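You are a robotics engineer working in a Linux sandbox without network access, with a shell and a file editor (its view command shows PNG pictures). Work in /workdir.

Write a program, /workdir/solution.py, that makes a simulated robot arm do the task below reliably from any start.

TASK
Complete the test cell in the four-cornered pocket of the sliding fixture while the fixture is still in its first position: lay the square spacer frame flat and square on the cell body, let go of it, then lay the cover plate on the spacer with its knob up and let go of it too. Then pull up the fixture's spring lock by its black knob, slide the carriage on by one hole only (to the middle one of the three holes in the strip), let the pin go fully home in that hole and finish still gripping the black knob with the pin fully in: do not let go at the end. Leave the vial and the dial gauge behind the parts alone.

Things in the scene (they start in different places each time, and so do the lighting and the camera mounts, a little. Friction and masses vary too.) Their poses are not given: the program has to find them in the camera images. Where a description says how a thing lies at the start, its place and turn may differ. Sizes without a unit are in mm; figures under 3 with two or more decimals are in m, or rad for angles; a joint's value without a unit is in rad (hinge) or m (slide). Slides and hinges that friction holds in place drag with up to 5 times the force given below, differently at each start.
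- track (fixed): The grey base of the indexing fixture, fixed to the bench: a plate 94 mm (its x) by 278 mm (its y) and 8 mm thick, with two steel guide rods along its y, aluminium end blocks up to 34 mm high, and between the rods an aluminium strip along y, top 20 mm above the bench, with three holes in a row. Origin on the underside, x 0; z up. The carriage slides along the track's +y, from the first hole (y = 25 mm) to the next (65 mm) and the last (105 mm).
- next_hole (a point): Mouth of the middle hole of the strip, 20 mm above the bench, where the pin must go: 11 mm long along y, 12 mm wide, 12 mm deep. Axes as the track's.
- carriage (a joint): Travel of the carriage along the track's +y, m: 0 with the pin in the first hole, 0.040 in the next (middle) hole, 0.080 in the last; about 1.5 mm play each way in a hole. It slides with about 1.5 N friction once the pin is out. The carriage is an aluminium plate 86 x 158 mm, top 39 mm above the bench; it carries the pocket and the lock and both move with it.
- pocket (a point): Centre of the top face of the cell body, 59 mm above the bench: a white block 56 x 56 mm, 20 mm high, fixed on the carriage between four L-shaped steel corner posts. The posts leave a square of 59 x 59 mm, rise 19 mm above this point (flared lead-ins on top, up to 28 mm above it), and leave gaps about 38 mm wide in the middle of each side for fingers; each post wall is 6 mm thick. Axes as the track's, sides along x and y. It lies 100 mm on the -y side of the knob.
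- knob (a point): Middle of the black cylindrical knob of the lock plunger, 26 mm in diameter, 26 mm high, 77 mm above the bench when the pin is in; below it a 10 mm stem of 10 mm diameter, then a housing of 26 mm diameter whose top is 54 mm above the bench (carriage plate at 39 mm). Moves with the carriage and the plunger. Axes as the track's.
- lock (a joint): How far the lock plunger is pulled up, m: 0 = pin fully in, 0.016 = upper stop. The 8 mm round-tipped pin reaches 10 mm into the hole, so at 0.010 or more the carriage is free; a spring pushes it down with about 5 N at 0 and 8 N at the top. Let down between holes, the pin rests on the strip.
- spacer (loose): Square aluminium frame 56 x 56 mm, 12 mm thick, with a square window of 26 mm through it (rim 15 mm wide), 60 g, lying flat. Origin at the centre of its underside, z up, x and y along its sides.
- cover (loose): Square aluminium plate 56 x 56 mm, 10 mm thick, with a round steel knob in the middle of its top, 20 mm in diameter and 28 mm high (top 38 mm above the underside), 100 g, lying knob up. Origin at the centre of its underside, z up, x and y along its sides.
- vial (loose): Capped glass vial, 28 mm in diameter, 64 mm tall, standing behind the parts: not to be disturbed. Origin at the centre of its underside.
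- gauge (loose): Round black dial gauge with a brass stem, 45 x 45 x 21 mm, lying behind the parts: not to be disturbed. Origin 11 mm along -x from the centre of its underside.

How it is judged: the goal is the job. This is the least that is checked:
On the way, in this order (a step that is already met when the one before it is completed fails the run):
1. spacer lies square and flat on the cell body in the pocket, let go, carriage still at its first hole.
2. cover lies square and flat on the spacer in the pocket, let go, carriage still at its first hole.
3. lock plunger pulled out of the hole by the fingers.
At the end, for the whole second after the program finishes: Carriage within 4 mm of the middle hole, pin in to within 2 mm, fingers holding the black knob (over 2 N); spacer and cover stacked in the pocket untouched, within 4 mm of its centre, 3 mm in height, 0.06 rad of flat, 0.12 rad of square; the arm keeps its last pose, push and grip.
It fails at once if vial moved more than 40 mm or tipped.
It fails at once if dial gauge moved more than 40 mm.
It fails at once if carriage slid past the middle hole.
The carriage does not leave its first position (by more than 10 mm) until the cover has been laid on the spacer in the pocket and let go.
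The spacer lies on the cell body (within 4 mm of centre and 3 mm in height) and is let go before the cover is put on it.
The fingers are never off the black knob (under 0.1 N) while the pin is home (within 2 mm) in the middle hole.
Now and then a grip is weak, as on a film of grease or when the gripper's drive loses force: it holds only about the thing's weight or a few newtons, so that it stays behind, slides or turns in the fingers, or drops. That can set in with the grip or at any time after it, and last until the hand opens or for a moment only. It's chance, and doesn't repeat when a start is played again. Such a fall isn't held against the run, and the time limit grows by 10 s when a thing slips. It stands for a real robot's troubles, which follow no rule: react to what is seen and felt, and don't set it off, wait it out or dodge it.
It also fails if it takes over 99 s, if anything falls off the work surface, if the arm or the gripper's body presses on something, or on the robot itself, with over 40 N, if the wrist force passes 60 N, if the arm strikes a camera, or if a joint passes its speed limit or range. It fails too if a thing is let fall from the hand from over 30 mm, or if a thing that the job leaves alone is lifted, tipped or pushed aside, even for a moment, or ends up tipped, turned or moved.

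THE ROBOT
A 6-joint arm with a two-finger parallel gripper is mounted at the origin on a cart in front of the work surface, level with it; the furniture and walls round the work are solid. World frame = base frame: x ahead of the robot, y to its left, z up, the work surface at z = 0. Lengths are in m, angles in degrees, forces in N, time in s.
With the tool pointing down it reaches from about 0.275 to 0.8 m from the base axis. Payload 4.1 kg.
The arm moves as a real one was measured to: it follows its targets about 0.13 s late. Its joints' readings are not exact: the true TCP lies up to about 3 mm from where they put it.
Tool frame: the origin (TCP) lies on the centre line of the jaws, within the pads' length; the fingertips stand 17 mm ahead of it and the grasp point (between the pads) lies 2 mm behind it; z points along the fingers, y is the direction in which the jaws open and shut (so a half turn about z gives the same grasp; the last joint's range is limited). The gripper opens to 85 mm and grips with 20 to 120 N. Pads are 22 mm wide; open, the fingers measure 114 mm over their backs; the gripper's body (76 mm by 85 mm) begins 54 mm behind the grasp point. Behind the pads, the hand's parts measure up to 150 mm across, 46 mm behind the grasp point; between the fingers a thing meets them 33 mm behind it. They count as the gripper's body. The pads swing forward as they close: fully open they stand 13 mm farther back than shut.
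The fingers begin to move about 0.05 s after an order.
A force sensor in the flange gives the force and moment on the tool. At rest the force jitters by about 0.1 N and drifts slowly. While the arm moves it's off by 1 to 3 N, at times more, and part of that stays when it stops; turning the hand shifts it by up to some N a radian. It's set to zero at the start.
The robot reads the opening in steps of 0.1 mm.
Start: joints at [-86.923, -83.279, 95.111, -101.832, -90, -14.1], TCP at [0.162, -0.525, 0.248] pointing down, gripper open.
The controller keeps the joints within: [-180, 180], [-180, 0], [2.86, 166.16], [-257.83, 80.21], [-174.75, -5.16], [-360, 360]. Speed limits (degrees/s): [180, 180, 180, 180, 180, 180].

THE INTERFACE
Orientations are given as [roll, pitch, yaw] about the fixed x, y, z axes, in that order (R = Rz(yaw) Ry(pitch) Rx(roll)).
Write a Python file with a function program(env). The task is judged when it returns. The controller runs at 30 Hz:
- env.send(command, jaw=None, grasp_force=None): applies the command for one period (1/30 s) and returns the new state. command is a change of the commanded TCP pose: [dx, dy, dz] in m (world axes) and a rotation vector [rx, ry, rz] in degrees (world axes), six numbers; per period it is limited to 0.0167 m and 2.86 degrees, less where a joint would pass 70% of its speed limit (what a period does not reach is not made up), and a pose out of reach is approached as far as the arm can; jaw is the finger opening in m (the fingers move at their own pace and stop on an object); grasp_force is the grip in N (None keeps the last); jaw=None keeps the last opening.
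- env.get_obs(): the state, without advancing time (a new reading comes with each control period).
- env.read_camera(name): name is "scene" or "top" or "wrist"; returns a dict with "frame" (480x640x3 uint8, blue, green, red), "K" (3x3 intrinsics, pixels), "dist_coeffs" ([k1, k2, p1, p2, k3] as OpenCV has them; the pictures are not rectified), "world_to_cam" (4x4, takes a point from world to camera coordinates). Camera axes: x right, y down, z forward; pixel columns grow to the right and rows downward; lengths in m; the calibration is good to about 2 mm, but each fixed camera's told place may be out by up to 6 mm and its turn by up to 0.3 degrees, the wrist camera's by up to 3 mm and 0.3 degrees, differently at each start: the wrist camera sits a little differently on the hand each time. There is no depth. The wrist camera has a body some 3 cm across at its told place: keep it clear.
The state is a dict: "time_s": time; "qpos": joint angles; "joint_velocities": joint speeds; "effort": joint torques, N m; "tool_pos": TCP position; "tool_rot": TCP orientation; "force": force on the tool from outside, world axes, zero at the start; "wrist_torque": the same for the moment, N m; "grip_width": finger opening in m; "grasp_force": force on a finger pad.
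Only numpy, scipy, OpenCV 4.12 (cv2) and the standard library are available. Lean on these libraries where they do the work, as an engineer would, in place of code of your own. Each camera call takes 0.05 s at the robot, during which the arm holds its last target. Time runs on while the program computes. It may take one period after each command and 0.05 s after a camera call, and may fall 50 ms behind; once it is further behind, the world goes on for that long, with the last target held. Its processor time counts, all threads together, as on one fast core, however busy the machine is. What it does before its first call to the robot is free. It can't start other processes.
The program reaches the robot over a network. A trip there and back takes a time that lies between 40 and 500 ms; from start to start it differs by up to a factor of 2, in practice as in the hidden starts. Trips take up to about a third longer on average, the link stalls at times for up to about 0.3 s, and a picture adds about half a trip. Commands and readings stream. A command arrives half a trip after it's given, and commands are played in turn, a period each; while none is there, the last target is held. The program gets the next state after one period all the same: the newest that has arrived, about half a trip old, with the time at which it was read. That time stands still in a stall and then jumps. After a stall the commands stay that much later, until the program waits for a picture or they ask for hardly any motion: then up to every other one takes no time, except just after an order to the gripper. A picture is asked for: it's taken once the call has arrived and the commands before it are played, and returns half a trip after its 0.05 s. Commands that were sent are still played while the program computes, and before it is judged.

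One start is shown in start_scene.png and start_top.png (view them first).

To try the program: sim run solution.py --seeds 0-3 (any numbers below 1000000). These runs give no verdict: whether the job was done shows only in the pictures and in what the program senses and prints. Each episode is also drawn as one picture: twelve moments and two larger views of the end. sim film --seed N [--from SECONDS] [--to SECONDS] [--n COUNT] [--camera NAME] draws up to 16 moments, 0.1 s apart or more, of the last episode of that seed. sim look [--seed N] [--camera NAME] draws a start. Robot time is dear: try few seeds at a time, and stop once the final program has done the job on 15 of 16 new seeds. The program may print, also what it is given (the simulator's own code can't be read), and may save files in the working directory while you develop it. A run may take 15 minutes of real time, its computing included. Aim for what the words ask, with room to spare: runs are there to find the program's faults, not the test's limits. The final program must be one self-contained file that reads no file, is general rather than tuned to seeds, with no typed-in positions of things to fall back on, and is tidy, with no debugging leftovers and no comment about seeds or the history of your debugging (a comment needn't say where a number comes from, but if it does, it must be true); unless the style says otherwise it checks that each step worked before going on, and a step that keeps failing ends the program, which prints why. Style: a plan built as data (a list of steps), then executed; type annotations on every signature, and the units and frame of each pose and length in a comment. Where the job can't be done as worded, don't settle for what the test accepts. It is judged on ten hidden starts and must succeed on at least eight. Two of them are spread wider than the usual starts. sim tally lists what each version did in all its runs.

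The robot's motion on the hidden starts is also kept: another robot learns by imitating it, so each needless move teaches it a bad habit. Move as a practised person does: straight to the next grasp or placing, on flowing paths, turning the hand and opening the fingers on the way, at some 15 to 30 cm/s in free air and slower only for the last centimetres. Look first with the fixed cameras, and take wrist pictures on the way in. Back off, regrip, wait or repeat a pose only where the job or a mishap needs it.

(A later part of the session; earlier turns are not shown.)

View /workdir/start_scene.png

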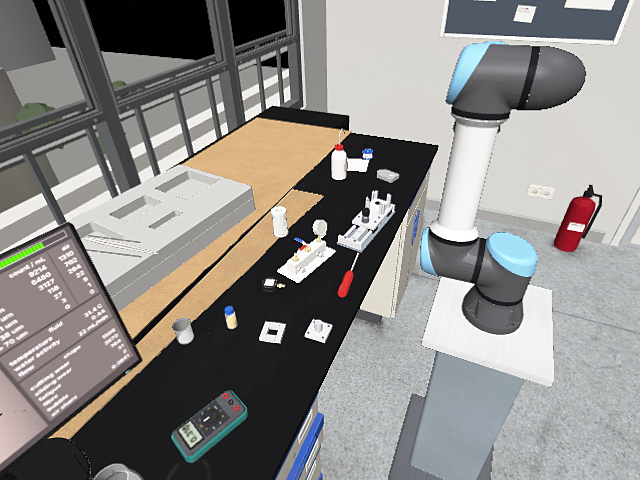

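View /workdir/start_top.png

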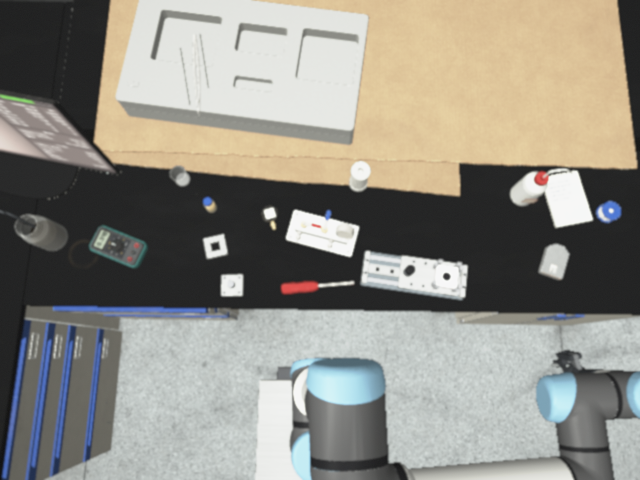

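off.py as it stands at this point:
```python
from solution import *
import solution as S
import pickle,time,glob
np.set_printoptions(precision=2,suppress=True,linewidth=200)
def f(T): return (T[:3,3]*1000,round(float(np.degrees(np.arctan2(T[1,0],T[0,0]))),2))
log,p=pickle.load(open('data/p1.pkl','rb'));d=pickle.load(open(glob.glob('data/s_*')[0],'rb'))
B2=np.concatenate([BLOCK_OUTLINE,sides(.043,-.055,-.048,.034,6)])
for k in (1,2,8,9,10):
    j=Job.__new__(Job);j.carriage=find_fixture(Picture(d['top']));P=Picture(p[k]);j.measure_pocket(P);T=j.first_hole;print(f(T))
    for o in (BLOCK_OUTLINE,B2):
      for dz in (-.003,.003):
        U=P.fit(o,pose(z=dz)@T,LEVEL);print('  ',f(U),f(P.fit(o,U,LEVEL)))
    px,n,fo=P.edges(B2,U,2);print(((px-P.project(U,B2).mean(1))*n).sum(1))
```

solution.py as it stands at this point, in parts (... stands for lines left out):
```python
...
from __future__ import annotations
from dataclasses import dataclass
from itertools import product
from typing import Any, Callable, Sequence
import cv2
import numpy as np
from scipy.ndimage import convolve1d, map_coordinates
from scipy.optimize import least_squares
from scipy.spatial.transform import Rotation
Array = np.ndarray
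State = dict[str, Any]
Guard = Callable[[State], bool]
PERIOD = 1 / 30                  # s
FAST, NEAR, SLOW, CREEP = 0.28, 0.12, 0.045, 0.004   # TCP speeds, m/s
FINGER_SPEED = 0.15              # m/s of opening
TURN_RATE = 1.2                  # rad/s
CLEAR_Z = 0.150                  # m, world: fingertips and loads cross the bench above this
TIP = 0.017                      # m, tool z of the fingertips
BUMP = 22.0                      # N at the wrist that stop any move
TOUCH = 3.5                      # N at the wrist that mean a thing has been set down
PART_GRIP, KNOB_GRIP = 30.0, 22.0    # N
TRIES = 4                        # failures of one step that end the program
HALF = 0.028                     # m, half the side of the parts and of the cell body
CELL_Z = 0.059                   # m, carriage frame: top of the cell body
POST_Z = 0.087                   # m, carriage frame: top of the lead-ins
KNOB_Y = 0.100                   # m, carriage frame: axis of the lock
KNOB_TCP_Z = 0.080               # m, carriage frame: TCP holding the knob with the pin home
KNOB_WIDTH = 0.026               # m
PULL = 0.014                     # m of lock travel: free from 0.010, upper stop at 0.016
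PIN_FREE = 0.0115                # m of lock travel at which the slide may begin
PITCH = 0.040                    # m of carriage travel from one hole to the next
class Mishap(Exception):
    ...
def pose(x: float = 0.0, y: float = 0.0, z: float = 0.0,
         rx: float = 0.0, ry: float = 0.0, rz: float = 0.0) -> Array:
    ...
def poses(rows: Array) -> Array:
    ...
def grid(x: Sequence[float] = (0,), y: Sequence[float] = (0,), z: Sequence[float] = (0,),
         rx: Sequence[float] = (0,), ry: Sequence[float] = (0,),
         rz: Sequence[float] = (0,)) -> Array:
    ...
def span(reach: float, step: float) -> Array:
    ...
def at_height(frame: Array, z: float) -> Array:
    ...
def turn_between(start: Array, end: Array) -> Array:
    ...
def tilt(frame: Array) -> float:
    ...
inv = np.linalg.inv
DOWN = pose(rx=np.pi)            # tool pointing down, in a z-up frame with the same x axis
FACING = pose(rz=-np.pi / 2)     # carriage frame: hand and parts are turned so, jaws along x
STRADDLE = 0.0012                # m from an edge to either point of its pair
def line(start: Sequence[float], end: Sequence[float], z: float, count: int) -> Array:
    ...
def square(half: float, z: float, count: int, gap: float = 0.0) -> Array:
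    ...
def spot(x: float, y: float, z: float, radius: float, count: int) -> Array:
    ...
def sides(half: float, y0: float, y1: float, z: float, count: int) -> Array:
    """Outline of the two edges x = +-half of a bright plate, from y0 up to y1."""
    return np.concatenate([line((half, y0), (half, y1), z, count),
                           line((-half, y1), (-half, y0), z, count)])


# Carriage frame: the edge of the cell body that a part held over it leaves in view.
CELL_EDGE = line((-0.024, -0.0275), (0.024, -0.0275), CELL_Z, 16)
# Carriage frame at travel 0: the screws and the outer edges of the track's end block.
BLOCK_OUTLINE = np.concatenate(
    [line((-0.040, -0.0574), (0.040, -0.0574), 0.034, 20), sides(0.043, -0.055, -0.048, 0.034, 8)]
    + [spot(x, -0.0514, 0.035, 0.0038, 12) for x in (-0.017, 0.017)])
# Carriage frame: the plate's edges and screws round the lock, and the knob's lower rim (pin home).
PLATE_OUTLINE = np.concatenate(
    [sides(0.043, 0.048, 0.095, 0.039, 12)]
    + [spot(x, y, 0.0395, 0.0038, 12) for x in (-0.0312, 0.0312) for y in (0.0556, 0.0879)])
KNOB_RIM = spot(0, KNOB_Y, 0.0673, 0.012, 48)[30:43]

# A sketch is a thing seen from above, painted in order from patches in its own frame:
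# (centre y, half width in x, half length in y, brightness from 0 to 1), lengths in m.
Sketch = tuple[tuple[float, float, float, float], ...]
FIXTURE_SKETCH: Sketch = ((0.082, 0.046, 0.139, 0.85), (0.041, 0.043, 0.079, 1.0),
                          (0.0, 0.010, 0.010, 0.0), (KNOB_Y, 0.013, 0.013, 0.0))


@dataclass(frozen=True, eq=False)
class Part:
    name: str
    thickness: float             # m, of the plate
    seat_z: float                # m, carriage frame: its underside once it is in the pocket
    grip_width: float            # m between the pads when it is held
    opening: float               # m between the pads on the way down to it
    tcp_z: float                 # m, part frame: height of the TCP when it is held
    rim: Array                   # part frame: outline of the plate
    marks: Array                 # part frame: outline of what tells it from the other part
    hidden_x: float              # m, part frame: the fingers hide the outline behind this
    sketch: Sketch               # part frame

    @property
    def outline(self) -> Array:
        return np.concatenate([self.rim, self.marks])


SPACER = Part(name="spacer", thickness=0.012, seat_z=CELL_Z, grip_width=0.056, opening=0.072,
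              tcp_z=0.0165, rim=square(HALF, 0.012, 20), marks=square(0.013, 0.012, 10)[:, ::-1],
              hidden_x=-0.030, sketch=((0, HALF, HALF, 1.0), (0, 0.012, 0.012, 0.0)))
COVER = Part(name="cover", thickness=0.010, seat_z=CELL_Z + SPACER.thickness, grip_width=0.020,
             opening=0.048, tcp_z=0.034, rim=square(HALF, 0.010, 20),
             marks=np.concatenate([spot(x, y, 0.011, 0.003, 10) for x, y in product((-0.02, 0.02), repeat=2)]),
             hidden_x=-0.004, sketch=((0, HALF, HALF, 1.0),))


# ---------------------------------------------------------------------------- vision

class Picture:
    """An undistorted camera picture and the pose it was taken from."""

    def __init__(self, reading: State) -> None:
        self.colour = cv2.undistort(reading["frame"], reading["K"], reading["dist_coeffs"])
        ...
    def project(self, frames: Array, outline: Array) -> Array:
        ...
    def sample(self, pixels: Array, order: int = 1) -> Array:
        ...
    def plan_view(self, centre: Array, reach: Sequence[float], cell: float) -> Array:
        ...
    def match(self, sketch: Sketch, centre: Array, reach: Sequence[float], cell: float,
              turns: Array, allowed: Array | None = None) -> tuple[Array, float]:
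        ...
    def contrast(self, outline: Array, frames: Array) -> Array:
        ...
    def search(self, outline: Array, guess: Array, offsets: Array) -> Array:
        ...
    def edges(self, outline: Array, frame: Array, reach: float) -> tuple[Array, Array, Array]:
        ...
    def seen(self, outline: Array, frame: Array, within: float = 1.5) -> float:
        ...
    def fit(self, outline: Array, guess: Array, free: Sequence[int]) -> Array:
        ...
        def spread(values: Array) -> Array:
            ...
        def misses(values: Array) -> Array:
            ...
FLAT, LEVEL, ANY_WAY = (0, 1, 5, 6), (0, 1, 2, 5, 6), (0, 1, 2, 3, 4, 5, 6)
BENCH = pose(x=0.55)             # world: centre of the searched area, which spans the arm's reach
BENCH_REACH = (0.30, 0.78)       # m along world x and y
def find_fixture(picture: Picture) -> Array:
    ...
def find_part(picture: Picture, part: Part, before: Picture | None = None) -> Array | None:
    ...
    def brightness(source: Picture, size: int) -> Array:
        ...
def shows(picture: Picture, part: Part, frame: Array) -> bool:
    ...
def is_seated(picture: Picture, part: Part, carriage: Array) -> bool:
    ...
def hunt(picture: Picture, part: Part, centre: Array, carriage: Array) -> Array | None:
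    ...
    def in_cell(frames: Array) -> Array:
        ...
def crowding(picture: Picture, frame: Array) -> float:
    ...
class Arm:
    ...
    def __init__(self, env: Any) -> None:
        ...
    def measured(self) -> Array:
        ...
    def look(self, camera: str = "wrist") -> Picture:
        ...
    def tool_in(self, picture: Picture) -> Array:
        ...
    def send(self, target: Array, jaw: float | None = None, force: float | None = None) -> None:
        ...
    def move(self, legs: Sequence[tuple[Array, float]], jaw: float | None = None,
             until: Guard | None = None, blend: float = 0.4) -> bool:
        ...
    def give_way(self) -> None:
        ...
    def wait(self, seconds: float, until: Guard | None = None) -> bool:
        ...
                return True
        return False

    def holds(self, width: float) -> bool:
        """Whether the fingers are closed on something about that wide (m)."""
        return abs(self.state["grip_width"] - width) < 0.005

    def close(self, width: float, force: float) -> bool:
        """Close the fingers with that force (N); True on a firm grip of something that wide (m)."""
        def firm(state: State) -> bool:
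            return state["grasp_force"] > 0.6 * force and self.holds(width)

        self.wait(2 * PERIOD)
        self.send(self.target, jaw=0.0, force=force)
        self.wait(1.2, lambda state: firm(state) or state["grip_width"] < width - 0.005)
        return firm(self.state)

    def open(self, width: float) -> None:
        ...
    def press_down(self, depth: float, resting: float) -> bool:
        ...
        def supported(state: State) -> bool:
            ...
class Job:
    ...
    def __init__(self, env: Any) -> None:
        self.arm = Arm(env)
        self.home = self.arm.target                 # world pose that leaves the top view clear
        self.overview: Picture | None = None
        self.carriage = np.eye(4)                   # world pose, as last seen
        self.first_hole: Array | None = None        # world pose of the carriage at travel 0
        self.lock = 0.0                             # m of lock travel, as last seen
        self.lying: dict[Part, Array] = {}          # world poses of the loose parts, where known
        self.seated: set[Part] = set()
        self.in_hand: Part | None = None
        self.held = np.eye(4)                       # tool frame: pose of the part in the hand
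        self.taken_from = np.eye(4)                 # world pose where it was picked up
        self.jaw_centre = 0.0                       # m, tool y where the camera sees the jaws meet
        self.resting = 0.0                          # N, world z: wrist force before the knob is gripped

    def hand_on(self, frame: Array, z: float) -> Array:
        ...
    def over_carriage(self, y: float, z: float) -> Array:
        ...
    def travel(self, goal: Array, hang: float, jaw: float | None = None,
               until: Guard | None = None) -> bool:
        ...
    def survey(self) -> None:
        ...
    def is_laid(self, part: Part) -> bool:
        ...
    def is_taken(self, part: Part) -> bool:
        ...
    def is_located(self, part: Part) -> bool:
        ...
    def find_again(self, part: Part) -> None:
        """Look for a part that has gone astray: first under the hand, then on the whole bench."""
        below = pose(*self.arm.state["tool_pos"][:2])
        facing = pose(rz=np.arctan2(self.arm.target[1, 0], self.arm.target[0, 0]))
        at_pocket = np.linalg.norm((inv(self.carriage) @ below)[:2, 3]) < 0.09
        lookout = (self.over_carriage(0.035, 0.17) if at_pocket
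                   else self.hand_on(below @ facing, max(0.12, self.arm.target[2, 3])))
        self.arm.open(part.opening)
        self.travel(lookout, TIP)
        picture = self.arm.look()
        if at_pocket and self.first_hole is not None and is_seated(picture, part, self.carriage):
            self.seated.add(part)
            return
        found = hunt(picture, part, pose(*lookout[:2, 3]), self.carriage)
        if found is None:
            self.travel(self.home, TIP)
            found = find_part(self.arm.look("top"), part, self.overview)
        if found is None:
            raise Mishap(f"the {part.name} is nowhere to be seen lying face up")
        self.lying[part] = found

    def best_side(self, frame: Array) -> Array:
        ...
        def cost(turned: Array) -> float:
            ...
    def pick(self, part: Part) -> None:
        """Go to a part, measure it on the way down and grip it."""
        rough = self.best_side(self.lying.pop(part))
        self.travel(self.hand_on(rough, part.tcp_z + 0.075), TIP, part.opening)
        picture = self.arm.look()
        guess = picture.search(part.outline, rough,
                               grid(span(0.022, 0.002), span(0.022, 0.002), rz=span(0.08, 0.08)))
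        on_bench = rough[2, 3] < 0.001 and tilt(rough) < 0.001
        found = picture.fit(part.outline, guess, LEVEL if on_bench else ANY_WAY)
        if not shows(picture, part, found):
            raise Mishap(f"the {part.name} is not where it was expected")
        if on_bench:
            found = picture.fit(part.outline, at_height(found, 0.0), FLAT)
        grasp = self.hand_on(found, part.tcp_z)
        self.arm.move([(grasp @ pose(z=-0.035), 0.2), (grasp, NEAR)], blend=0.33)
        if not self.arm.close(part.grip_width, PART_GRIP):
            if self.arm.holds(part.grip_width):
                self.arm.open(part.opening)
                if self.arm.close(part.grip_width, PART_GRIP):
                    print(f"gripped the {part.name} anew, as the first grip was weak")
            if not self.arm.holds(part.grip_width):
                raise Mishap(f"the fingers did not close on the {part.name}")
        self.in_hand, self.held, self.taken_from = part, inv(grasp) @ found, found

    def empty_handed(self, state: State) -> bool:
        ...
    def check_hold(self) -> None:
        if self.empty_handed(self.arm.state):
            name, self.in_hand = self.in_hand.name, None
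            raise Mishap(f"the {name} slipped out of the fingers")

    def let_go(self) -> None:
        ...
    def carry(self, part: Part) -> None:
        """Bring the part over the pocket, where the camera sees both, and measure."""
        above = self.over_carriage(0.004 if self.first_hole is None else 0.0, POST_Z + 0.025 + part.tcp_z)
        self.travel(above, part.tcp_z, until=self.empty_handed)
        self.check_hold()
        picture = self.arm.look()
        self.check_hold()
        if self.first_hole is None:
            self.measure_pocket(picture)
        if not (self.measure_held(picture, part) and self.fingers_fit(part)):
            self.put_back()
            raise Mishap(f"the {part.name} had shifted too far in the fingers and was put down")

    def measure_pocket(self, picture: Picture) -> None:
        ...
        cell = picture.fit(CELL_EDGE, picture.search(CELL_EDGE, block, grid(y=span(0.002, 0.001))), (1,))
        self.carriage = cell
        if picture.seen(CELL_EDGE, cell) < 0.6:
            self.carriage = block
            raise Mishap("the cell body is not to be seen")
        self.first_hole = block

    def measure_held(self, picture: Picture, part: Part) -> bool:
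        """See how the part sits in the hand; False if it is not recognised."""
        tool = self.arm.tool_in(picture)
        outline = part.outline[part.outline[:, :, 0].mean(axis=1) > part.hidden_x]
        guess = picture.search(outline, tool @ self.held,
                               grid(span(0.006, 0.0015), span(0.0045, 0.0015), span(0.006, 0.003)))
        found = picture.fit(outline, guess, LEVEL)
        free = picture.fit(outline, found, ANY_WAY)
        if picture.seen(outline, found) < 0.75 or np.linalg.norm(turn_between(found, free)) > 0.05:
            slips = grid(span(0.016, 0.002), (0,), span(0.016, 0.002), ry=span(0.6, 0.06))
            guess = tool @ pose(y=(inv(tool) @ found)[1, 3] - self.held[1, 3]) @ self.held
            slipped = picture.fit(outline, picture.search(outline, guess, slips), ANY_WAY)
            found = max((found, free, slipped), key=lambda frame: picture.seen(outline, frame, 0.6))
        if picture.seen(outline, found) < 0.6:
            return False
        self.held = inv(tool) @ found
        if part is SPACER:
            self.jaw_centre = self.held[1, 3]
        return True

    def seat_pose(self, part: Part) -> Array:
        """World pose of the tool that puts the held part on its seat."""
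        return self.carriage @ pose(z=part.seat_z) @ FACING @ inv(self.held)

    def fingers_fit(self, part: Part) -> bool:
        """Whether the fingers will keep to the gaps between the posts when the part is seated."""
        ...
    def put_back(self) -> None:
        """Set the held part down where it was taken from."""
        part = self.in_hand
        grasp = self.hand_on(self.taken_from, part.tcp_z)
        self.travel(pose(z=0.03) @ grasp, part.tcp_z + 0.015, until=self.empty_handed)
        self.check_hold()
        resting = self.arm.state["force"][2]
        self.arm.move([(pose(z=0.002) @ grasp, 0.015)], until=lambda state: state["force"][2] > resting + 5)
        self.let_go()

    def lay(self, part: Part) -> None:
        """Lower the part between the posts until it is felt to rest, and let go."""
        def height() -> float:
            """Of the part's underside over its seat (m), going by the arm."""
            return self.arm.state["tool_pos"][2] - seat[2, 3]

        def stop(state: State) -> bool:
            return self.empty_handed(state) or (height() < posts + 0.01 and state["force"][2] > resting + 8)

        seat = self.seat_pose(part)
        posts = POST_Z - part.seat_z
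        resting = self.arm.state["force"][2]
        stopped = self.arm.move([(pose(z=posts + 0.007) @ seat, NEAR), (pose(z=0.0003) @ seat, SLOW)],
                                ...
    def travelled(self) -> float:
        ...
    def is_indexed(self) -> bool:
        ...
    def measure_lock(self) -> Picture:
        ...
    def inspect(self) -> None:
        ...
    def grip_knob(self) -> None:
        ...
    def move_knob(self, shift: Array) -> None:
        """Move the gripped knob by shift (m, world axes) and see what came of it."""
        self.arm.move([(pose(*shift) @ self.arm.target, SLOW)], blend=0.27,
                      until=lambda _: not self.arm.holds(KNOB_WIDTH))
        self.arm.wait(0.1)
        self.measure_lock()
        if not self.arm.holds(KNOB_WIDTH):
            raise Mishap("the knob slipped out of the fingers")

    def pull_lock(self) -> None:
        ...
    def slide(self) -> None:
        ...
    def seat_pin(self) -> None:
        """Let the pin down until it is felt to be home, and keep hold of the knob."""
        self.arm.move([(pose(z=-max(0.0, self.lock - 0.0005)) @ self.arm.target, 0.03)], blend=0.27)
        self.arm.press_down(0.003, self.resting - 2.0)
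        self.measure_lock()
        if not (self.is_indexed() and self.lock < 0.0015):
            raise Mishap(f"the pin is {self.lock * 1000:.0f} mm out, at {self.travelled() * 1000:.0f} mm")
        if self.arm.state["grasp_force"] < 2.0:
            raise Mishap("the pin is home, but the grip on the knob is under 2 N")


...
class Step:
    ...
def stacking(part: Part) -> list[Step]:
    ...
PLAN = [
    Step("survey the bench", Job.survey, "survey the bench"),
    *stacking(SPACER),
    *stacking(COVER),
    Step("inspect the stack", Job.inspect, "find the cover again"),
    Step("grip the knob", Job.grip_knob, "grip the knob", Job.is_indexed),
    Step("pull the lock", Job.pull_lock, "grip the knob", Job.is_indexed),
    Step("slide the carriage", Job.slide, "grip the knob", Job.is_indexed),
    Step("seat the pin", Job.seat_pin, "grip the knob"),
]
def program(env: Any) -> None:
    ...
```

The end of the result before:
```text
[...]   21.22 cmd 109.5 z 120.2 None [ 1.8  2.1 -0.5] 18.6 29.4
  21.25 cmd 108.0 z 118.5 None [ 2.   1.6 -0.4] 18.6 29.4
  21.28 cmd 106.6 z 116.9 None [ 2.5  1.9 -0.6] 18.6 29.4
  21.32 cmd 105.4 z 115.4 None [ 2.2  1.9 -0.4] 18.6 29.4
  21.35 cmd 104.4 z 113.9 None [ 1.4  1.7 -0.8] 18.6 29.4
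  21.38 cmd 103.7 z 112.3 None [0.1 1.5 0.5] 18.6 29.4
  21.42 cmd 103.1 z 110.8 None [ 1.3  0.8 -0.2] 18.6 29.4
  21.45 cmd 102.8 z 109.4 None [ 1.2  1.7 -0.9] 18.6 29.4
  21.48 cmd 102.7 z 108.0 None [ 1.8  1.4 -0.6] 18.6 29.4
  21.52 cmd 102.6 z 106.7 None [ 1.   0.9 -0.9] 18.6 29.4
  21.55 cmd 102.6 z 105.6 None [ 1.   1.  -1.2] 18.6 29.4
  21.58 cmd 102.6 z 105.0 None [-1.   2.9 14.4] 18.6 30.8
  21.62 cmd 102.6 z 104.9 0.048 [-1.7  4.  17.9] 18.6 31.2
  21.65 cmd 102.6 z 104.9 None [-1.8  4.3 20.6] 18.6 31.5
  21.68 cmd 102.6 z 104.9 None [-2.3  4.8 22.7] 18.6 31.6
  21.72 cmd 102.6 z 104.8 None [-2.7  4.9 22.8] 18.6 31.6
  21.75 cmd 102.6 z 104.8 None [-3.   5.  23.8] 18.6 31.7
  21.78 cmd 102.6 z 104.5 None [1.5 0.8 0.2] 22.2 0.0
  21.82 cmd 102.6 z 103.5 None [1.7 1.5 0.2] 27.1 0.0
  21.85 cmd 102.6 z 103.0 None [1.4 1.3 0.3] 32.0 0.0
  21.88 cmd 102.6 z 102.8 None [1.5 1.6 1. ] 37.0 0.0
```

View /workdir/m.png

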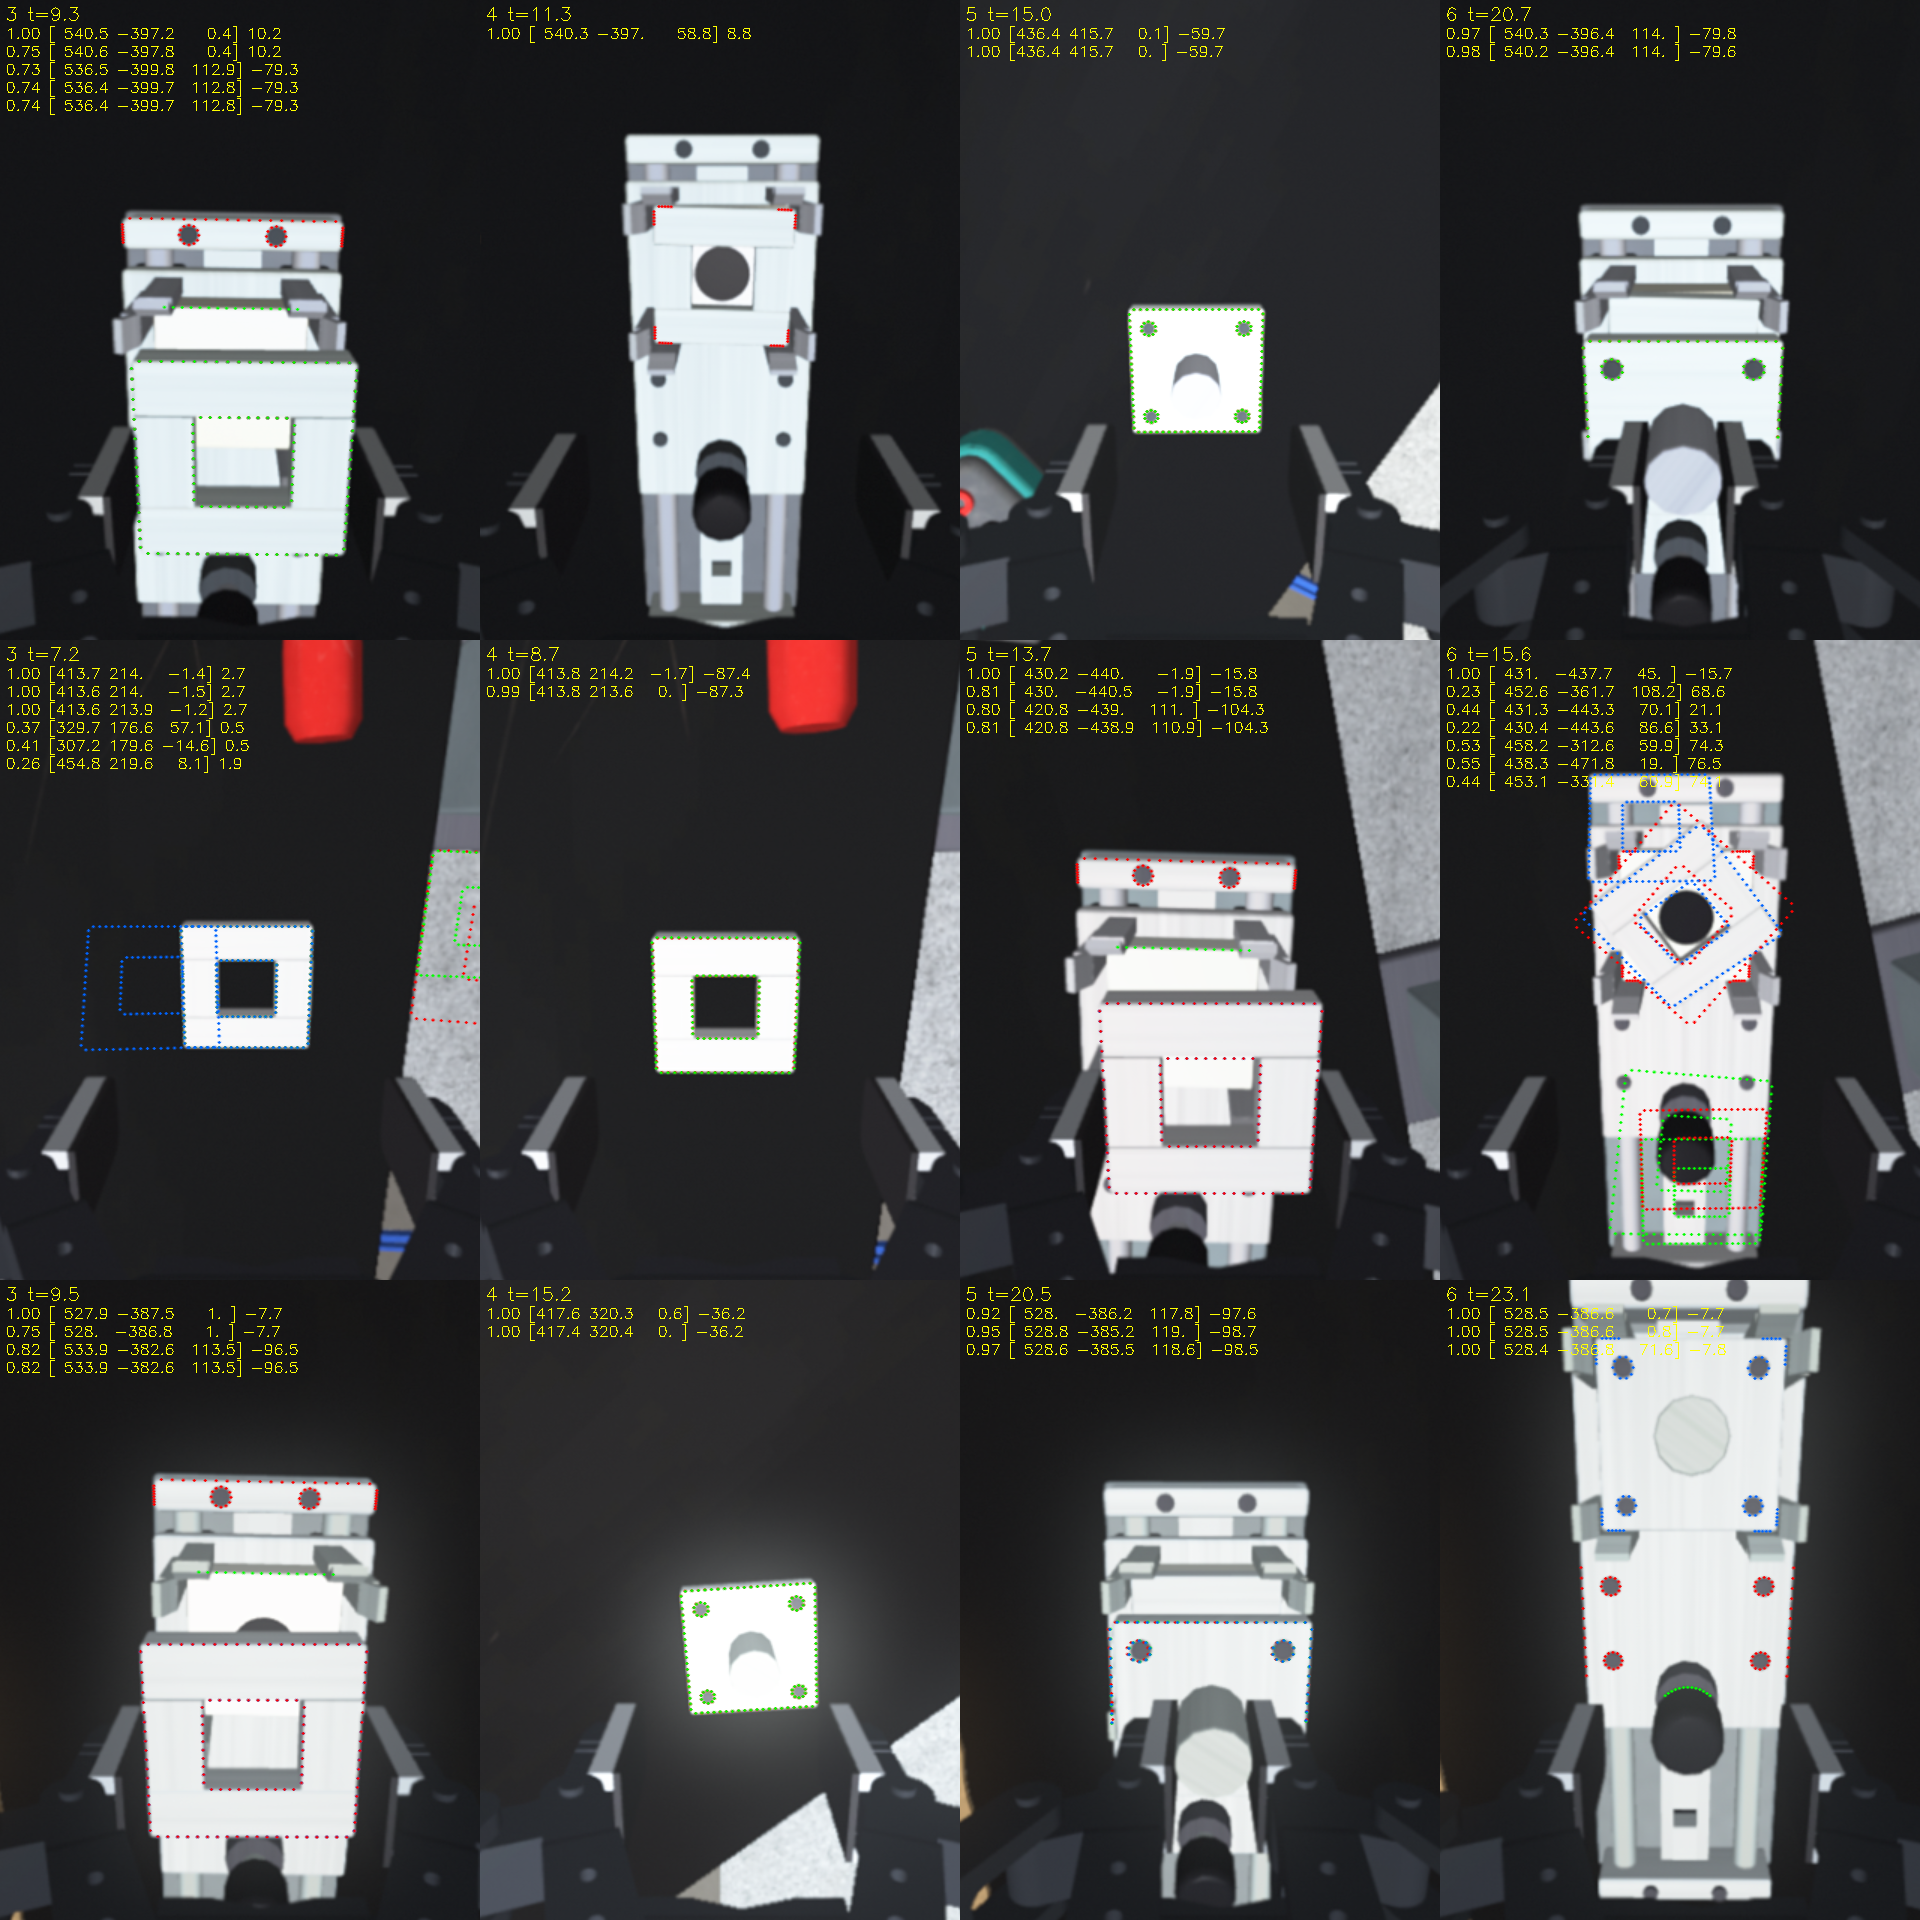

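```bash
cd /workdir; python3 - <<'E'
s=open('solution.py').read()
def rep(a,b):
    global s
    assert s.count(a)==1,(a,s.count(a)); s=s.replace(a,b)
rep('''    hidden_x: float              # m, part frame: the fingers hide the outline behind this
''','''    held_outline: Array          # part frame: what shows well in the fingers, over the fixture
    tilt_outline: Array          # part frame: an edge far from that, which gives away a tilt
    hover: float                 # m between its underside and the posts while it is measured
''')
a=s.index('SPACER = Part(');b=s.index('# ---------------------------------------------------------------------------- vision')
s=s[:a]+'''FRAME_RIM, FRAME_WINDOW = square(HALF, 0.012, 20), square(0.013, 0.012, 10)[:, ::-1]
SPACER = Part(name="spacer", thickness=0.012, seat_z=CELL_Z, grip_width=0.056, opening=0.072,
              tcp_z=0.0165, rim=FRAME_RIM, marks=FRAME_WINDOW,
              held_outline=np.concatenate([FRAME_RIM, FRAME_WINDOW]), tilt_outline=FRAME_WINDOW[20:30],
              hover=0.025, sketch=((0, HALF, HALF, 1.0), (0, 0.012, 0.012, 0.0)))
PLATE_RIM = square(HALF, 0.010, 20)
PLATE_SCREWS = np.concatenate([spot(x, y, 0.011, 0.003, 16) for x in (0.02, -0.02) for y in (0.02, -0.02)])
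COVER = Part(name="cover", thickness=0.010, seat_z=CELL_Z + SPACER.thickness, grip_width=0.020,
             opening=0.048, tcp_z=0.034, rim=PLATE_RIM, marks=PLATE_SCREWS,
             held_outline=np.concatenate([PLATE_RIM[:20], PLATE_SCREWS[:32]]),
             tilt_outline=spot(0, 0, 0.038, 0.0098, 48)[np.arange(-8, 9), ::-1],
             hover=0.014, sketch=((0, HALF, HALF, 1.0),))


'''+s[b:]
a=s.index("    def measure_held(");b=s.index("    def seat_pose(")
s=s[:a]+'''    def measure_held(self, picture: Picture, part: Part) -> bool:
        """See how the part sits in the hand; False if it is not recognised."""
        tool = self.arm.tool_in(picture)
        whole = np.concatenate([part.held_outline, part.tilt_outline])
        guess = picture.search(part.held_outline, tool @ self.held,
                               grid(span(0.006, 0.001), span(0.004, 0.001), span(0.004, 0.002)))
        found = picture.fit(part.held_outline, guess, LEVEL)
        if picture.seen(whole, found) < 0.68 or picture.seen(part.tilt_outline, found, 2.0) < 0.5:
            slips = grid(span(0.016, 0.0015), span(0.003, 0.003), span(0.016, 0.002), ry=span(0.6, 0.075))
            slipped = picture.fit(whole, picture.search(whole[::2], tool @ self.held, slips), (0, 1, 2, 4, 5, 6))
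            found = max((found, slipped), key=lambda frame: picture.seen(whole, frame, 1.0))
        if picture.seen(whole, found) < 0.55:
            return False
        self.held = inv(tool) @ found
        if part is SPACER:
            self.jaw_centre = self.held[1, 3]
        return True

'''+s[b:]
rep("0.004 if self.first_hole is None else 0.0, POST_Z + 0.025 + part.tcp_z)","0.004 if self.first_hole is None else 0.0, POST_Z + part.hover + part.tcp_z)")
rep("TRIES = 4 ","WEAK = 12.0                      # N on a pad: below this a grip has failed\nTRIES = 4 ")
rep('''    def close(self''','''    def weakening(self) -> Guard:
        """A guard that comes true when a grip that is firm now turns weak."""
        firm = self.state["grasp_force"] > WEAK
        return lambda state: firm and state["grasp_force"] < WEAK

    def close(self''')
rep('state["grasp_force"] > 0.6 * force and','state["grasp_force"] > WEAK and')
rep('''            if self.arm.holds(part.grip_width):
                self.arm.open(part.opening)
                if self.arm.close(part.grip_width, PART_GRIP):
                    print(f"gripped the {part.name} anew, as the first grip was weak")
            if not self.arm.holds(part.grip_width):
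                raise Mishap(f"the fingers did not close on the {part.name}")
''','''            self.arm.open(part.opening)
            self.lying[part] = found
            raise Mishap(f"the fingers have no firm grip of the {part.name}")
''')
rep('''        if self.empty_handed(self.arm.state):
            name, self.in_hand = self.in_hand.name, None
            raise Mishap(f"the {name} slipped out of the fingers")
''','''        """If the part is gone, open the fingers and raise Mishap."""
        if self.empty_handed(self.arm.state):
            part, self.lost_at = self.in_hand, pose(*self.arm.state["tool_pos"][:2])
            if np.linalg.norm(self.arm.state["tool_pos"] - self.taken_from[:3, 3]) < 0.09:
                self.lying[part] = self.taken_from
            self.let_go()
            raise Mishap(f"the {part.name} slipped out of the fingers")
''')
s=s.replace('''part, self.lost_at = self.in_hand, pose(*self.arm.state["tool_pos"][:2])''','part = self.in_hand')
rep('''            part = self.in_hand
            if np''','''            part = self.in_hand
            self.lost_at = self.arm.state["tool_pos"][:2]
            if np''')
rep('''        self.jaw_centre = 0.0  ''','''        self.lost_at: Array | None = None           # m, world x and y where it left the fingers
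        self.jaw_centre = 0.0  ''')
rep('''        below = pose(*self.arm.state["tool_pos"][:2])
''','''        below = pose(*(self.arm.target[:2, 3] if self.lost_at is None else self.lost_at))
        self.lost_at = None
''')
rep('''        self.arm.open(part.opening)
        self.travel(lookout''','''        self.travel(lookout''')
a=s.index("        def stop(state: State) -> bool:\n            return self.empty_handed");b=s.index("        landed = ")
s=s[:a]+'''        def blocked(state: State) -> bool:
            return state["force"][2] > resting + 8

        seat = self.seat_pose(part)
        resting = self.arm.state["force"][2]
        weak = self.arm.weakening()
        lead_in = pose(z=POST_Z - part.seat_z + 0.007) @ seat
        stopped = self.arm.move([(lead_in, 0.09), (pose(z=0.0003) @ seat, SLOW)], blend=0.33,
                                until=lambda state: weak(state) or self.empty_handed(state) or blocked(state))
        if stopped:
            touched = blocked(self.arm.state) and height() < 0.006
            self.arm.give_way()
            if not touched:
                self.arm.wait(0.5, self.empty_handed)
                self.check_hold()
                raise Mishap(f"the {part.name} caught on the posts or the grip weakened")
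'''+s[b:]
rep('''        self.arm.move([(pose(*shift) @ self.arm.target, SLOW)], blend=0.27,
                      until=lambda _: not self.arm.holds(KNOB_WIDTH))
''','''        weak = self.arm.weakening()
        self.arm.move([(pose(*shift) @ self.arm.target, SLOW)], blend=0.27,
                      until=lambda state: weak(state) or not self.arm.holds(KNOB_WIDTH))
''')
rep('''        self.arm.press_down(0.003, self.resting - 2.0)
''','''        if self.arm.press_down(0.003, self.resting):
            self.arm.give_way()
''')
open('solution.py','w').write(s)
E
cat > off.py <<'E'
from solution import *
import pickle,time,glob
np.set_printoptions(precision=1,suppress=True,linewidth=200)
for fn in sorted(glob.glob('data/r_*')):
    log,pics,fits=pickle.load(open(fn,'rb'))
    o=pics[0]['obs'];t0=pose(*o['tool_pos'],*Rotation.from_euler('xyz',o['tool_rot'],degrees=True).as_rotvec())
    j=Job.__new__(Job);j.arm=Arm.__new__(Arm);j.arm.mount=inv(t0)@inv(pics[0]['world_to_cam']);j.jaw_centre=0
    for k,c in enumerate(pics):
        w=c['obs']['grip_width']
        part=SPACER if abs(w-.055)<.002 else COVER if abs(w-.019)<.002 else None
        if part is None: continue
        P=Picture(c);j.held=inv(j.hand_on(np.eye(4),part.tcp_z));ok=j.measure_held(P,part);T=j.arm.tool_in(P)@j.held
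        px,n,fo=P.edges(part.tilt_outline,T,3)
        print(fn[-8:],k,part.name,ok,j.held[:3,3]*1e3-[0,0,part.tcp_z*1e3],'tilt %.1f yaw %.1f'%(np.degrees(tilt(j.held)),np.degrees(j.held[1,0])),'seen %.2f %.2f'%(P.seen(part.held_outline,T),P.seen(part.tilt_outline,T,2)),'res %.1f'%np.median(((px-P.project(T,part.tilt_outline).mean(1))*n).sum(1)))
E
OMP_NUM_THREADS=1 python3 off.py
```

```text
3281.pkl 3 spacer True [ 1.1  0.3 -0.8] tilt 0.0 yaw -0.1 seen 0.88 1.00 res -0.3
3281.pkl 4 spacer True [ 1.4  0.3 -2.1] tilt 0.0 yaw -0.2 seen 0.93 1.00 res -0.2
5520.pkl 3 spacer True [-0.2 -2.7  0.6] tilt 0.0 yaw -0.1 seen 0.93 1.00 res -0.2
5520.pkl 5 cover True [-1.2 -2.7 -0.3] tilt 0.0 yaw -0.2 seen 1.00 1.00 res -0.6
1813.pkl 3 spacer True [-0.6  0.1  2.2] tilt 0.0 yaw -0.0 seen 0.85 1.00 res 0.3
1813.pkl 5 cover True [-0.6  0.   1.5] tilt 0.0 yaw 0.0 seen 1.00 1.00 res -0.4
2755.pkl 3 spacer True [ 0.6 -0.6 -0.9] tilt 0.0 yaw -0.1 seen 0.91 1.00 res -0.4
2755.pkl 5 cover True [ 0.2 -0.6 -0.4] tilt 0.0 yaw -0.1 seen 1.00 1.00 res -0.5
4782.pkl 3 spacer True [ 0.  -0.2  0.5] tilt 0.0 yaw 0.1 seen 0.88 1.00 res -0.3
5167.pkl 3 spacer True [-0.9 -0.6  3.1] tilt 0.0 yaw -0.3 seen 0.85 1.00 res -0.0
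5167.pkl 5 cover True [-0.7 -0.7  2.5] tilt 0.0 yaw -0.0 seen 1.00 1.00 res -0.4
5901.pkl 3 spacer True [ 0.9  0.2 -1.8] tilt 0.0 yaw 0.0 seen 0.88 1.00 res -0.2
5901.pkl 5 cover True [ 0.9  0.2 -2.2] tilt 0.0 yaw -0.1 seen 1.00 1.00 res -0.5
6493.pkl 3 spacer True [-0.  -0.2  0.5] tilt 0.0 yaw 0.1 seen 0.88 1.00 res -0.3
6493.pkl 5 cover True [-0.3 -0.2  1.2] tilt 0.0 yaw 0.0 seen 1.00 1.00 res -0.7
9199.pkl 3 spacer True [ 0.2 -1.5 -0.2] tilt 0.0 yaw -0.3 seen 0.88 1.00 res 0.0
9199.pkl 5 cover True [ 0.5 -1.5 -0.3] tilt 0.0 yaw 0.1 seen 1.00 1.00 res -0.2
7188.pkl 5 spacer True [ 0.9  0.2 -1.2] tilt 0.0 yaw -0.1 seen 0.88 1.00 res -0.0
7188.pkl 9 cover True [ 0.8  0.2 -2.1] tilt 0.0 yaw 0.0 seen 1.00 1.00 res -0.4
4319.pkl 3 spacer True [ 0.2 -1.5 -0.2] tilt 0.0 yaw -0.3 seen 0.88 1.00 res 0.0
4319.pkl 8 cover True [ 0.3 -1.6  0.2] tilt 0.0 yaw -0.0 seen 1.00 1.00 res -0.3
4969.pkl 3 spacer True [ 0.3 -1.6  0.2] tilt 0.0 yaw 0.5 seen 0.88 1.00 res -0.1
4969.pkl 6 cover True [ 0.1 -1.6  4.2] tilt 0.0 yaw 0.0 seen 1.00 1.00 res -0.5
8414.pkl 3 spacer True [-0.   0.5  4.8] tilt 0.0 yaw -0.1 seen 0.84 1.00 res -0.4
8414.pkl 5 cover True [-0.2  0.5 -0.7] tilt 0.0 yaw -0.0 seen 1.00 1.00 res -0.8
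8545.pkl 6 spacer True [-0.7 -2.5  2.7] tilt 0.0 yaw -0.1 seen 0.83 1.00 res -0.2
8545.pkl 11 cover True [-0.5 -2.6  2. ] tilt 0.0 yaw -0.1 seen 1.00 1.00 res -0.5
1807.pkl 3 spacer True [ 0.3 -1.6  0.2] tilt 0.0 yaw 0.4 seen 0.73 1.00 res -0.0
1807.pkl 6 cover True [ 0.1 -1.7 -0.4] tilt 0.0 yaw -0.0 seen 1.00 1.00 res -0.5
0764.pkl 5 spacer True [-0.7  0.2  1.9] tilt 0.0 yaw -0.0 seen 0.80 1.00 res -0.8
4436.pkl 3 spacer True [-0.   0.9 -0.4] tilt 0.0 yaw -0.0 seen 0.82 1.00 res -0.1
4436.pkl 5 cover True [-0.   0.9 -1. ] tilt 0.0 yaw 0.0 seen 1.00 1.00 res -0.8
8296.pkl 5 spacer True [ 0.3 -0.8 -1. ] tilt 0.0 yaw 0.0 seen 0.76 1.00 res 0.0
8296.pkl 9 cover True [ 0.4 -0.9 -1.7] tilt 0.0 yaw -0.0 seen 1.00 1.00 res -0.4
```

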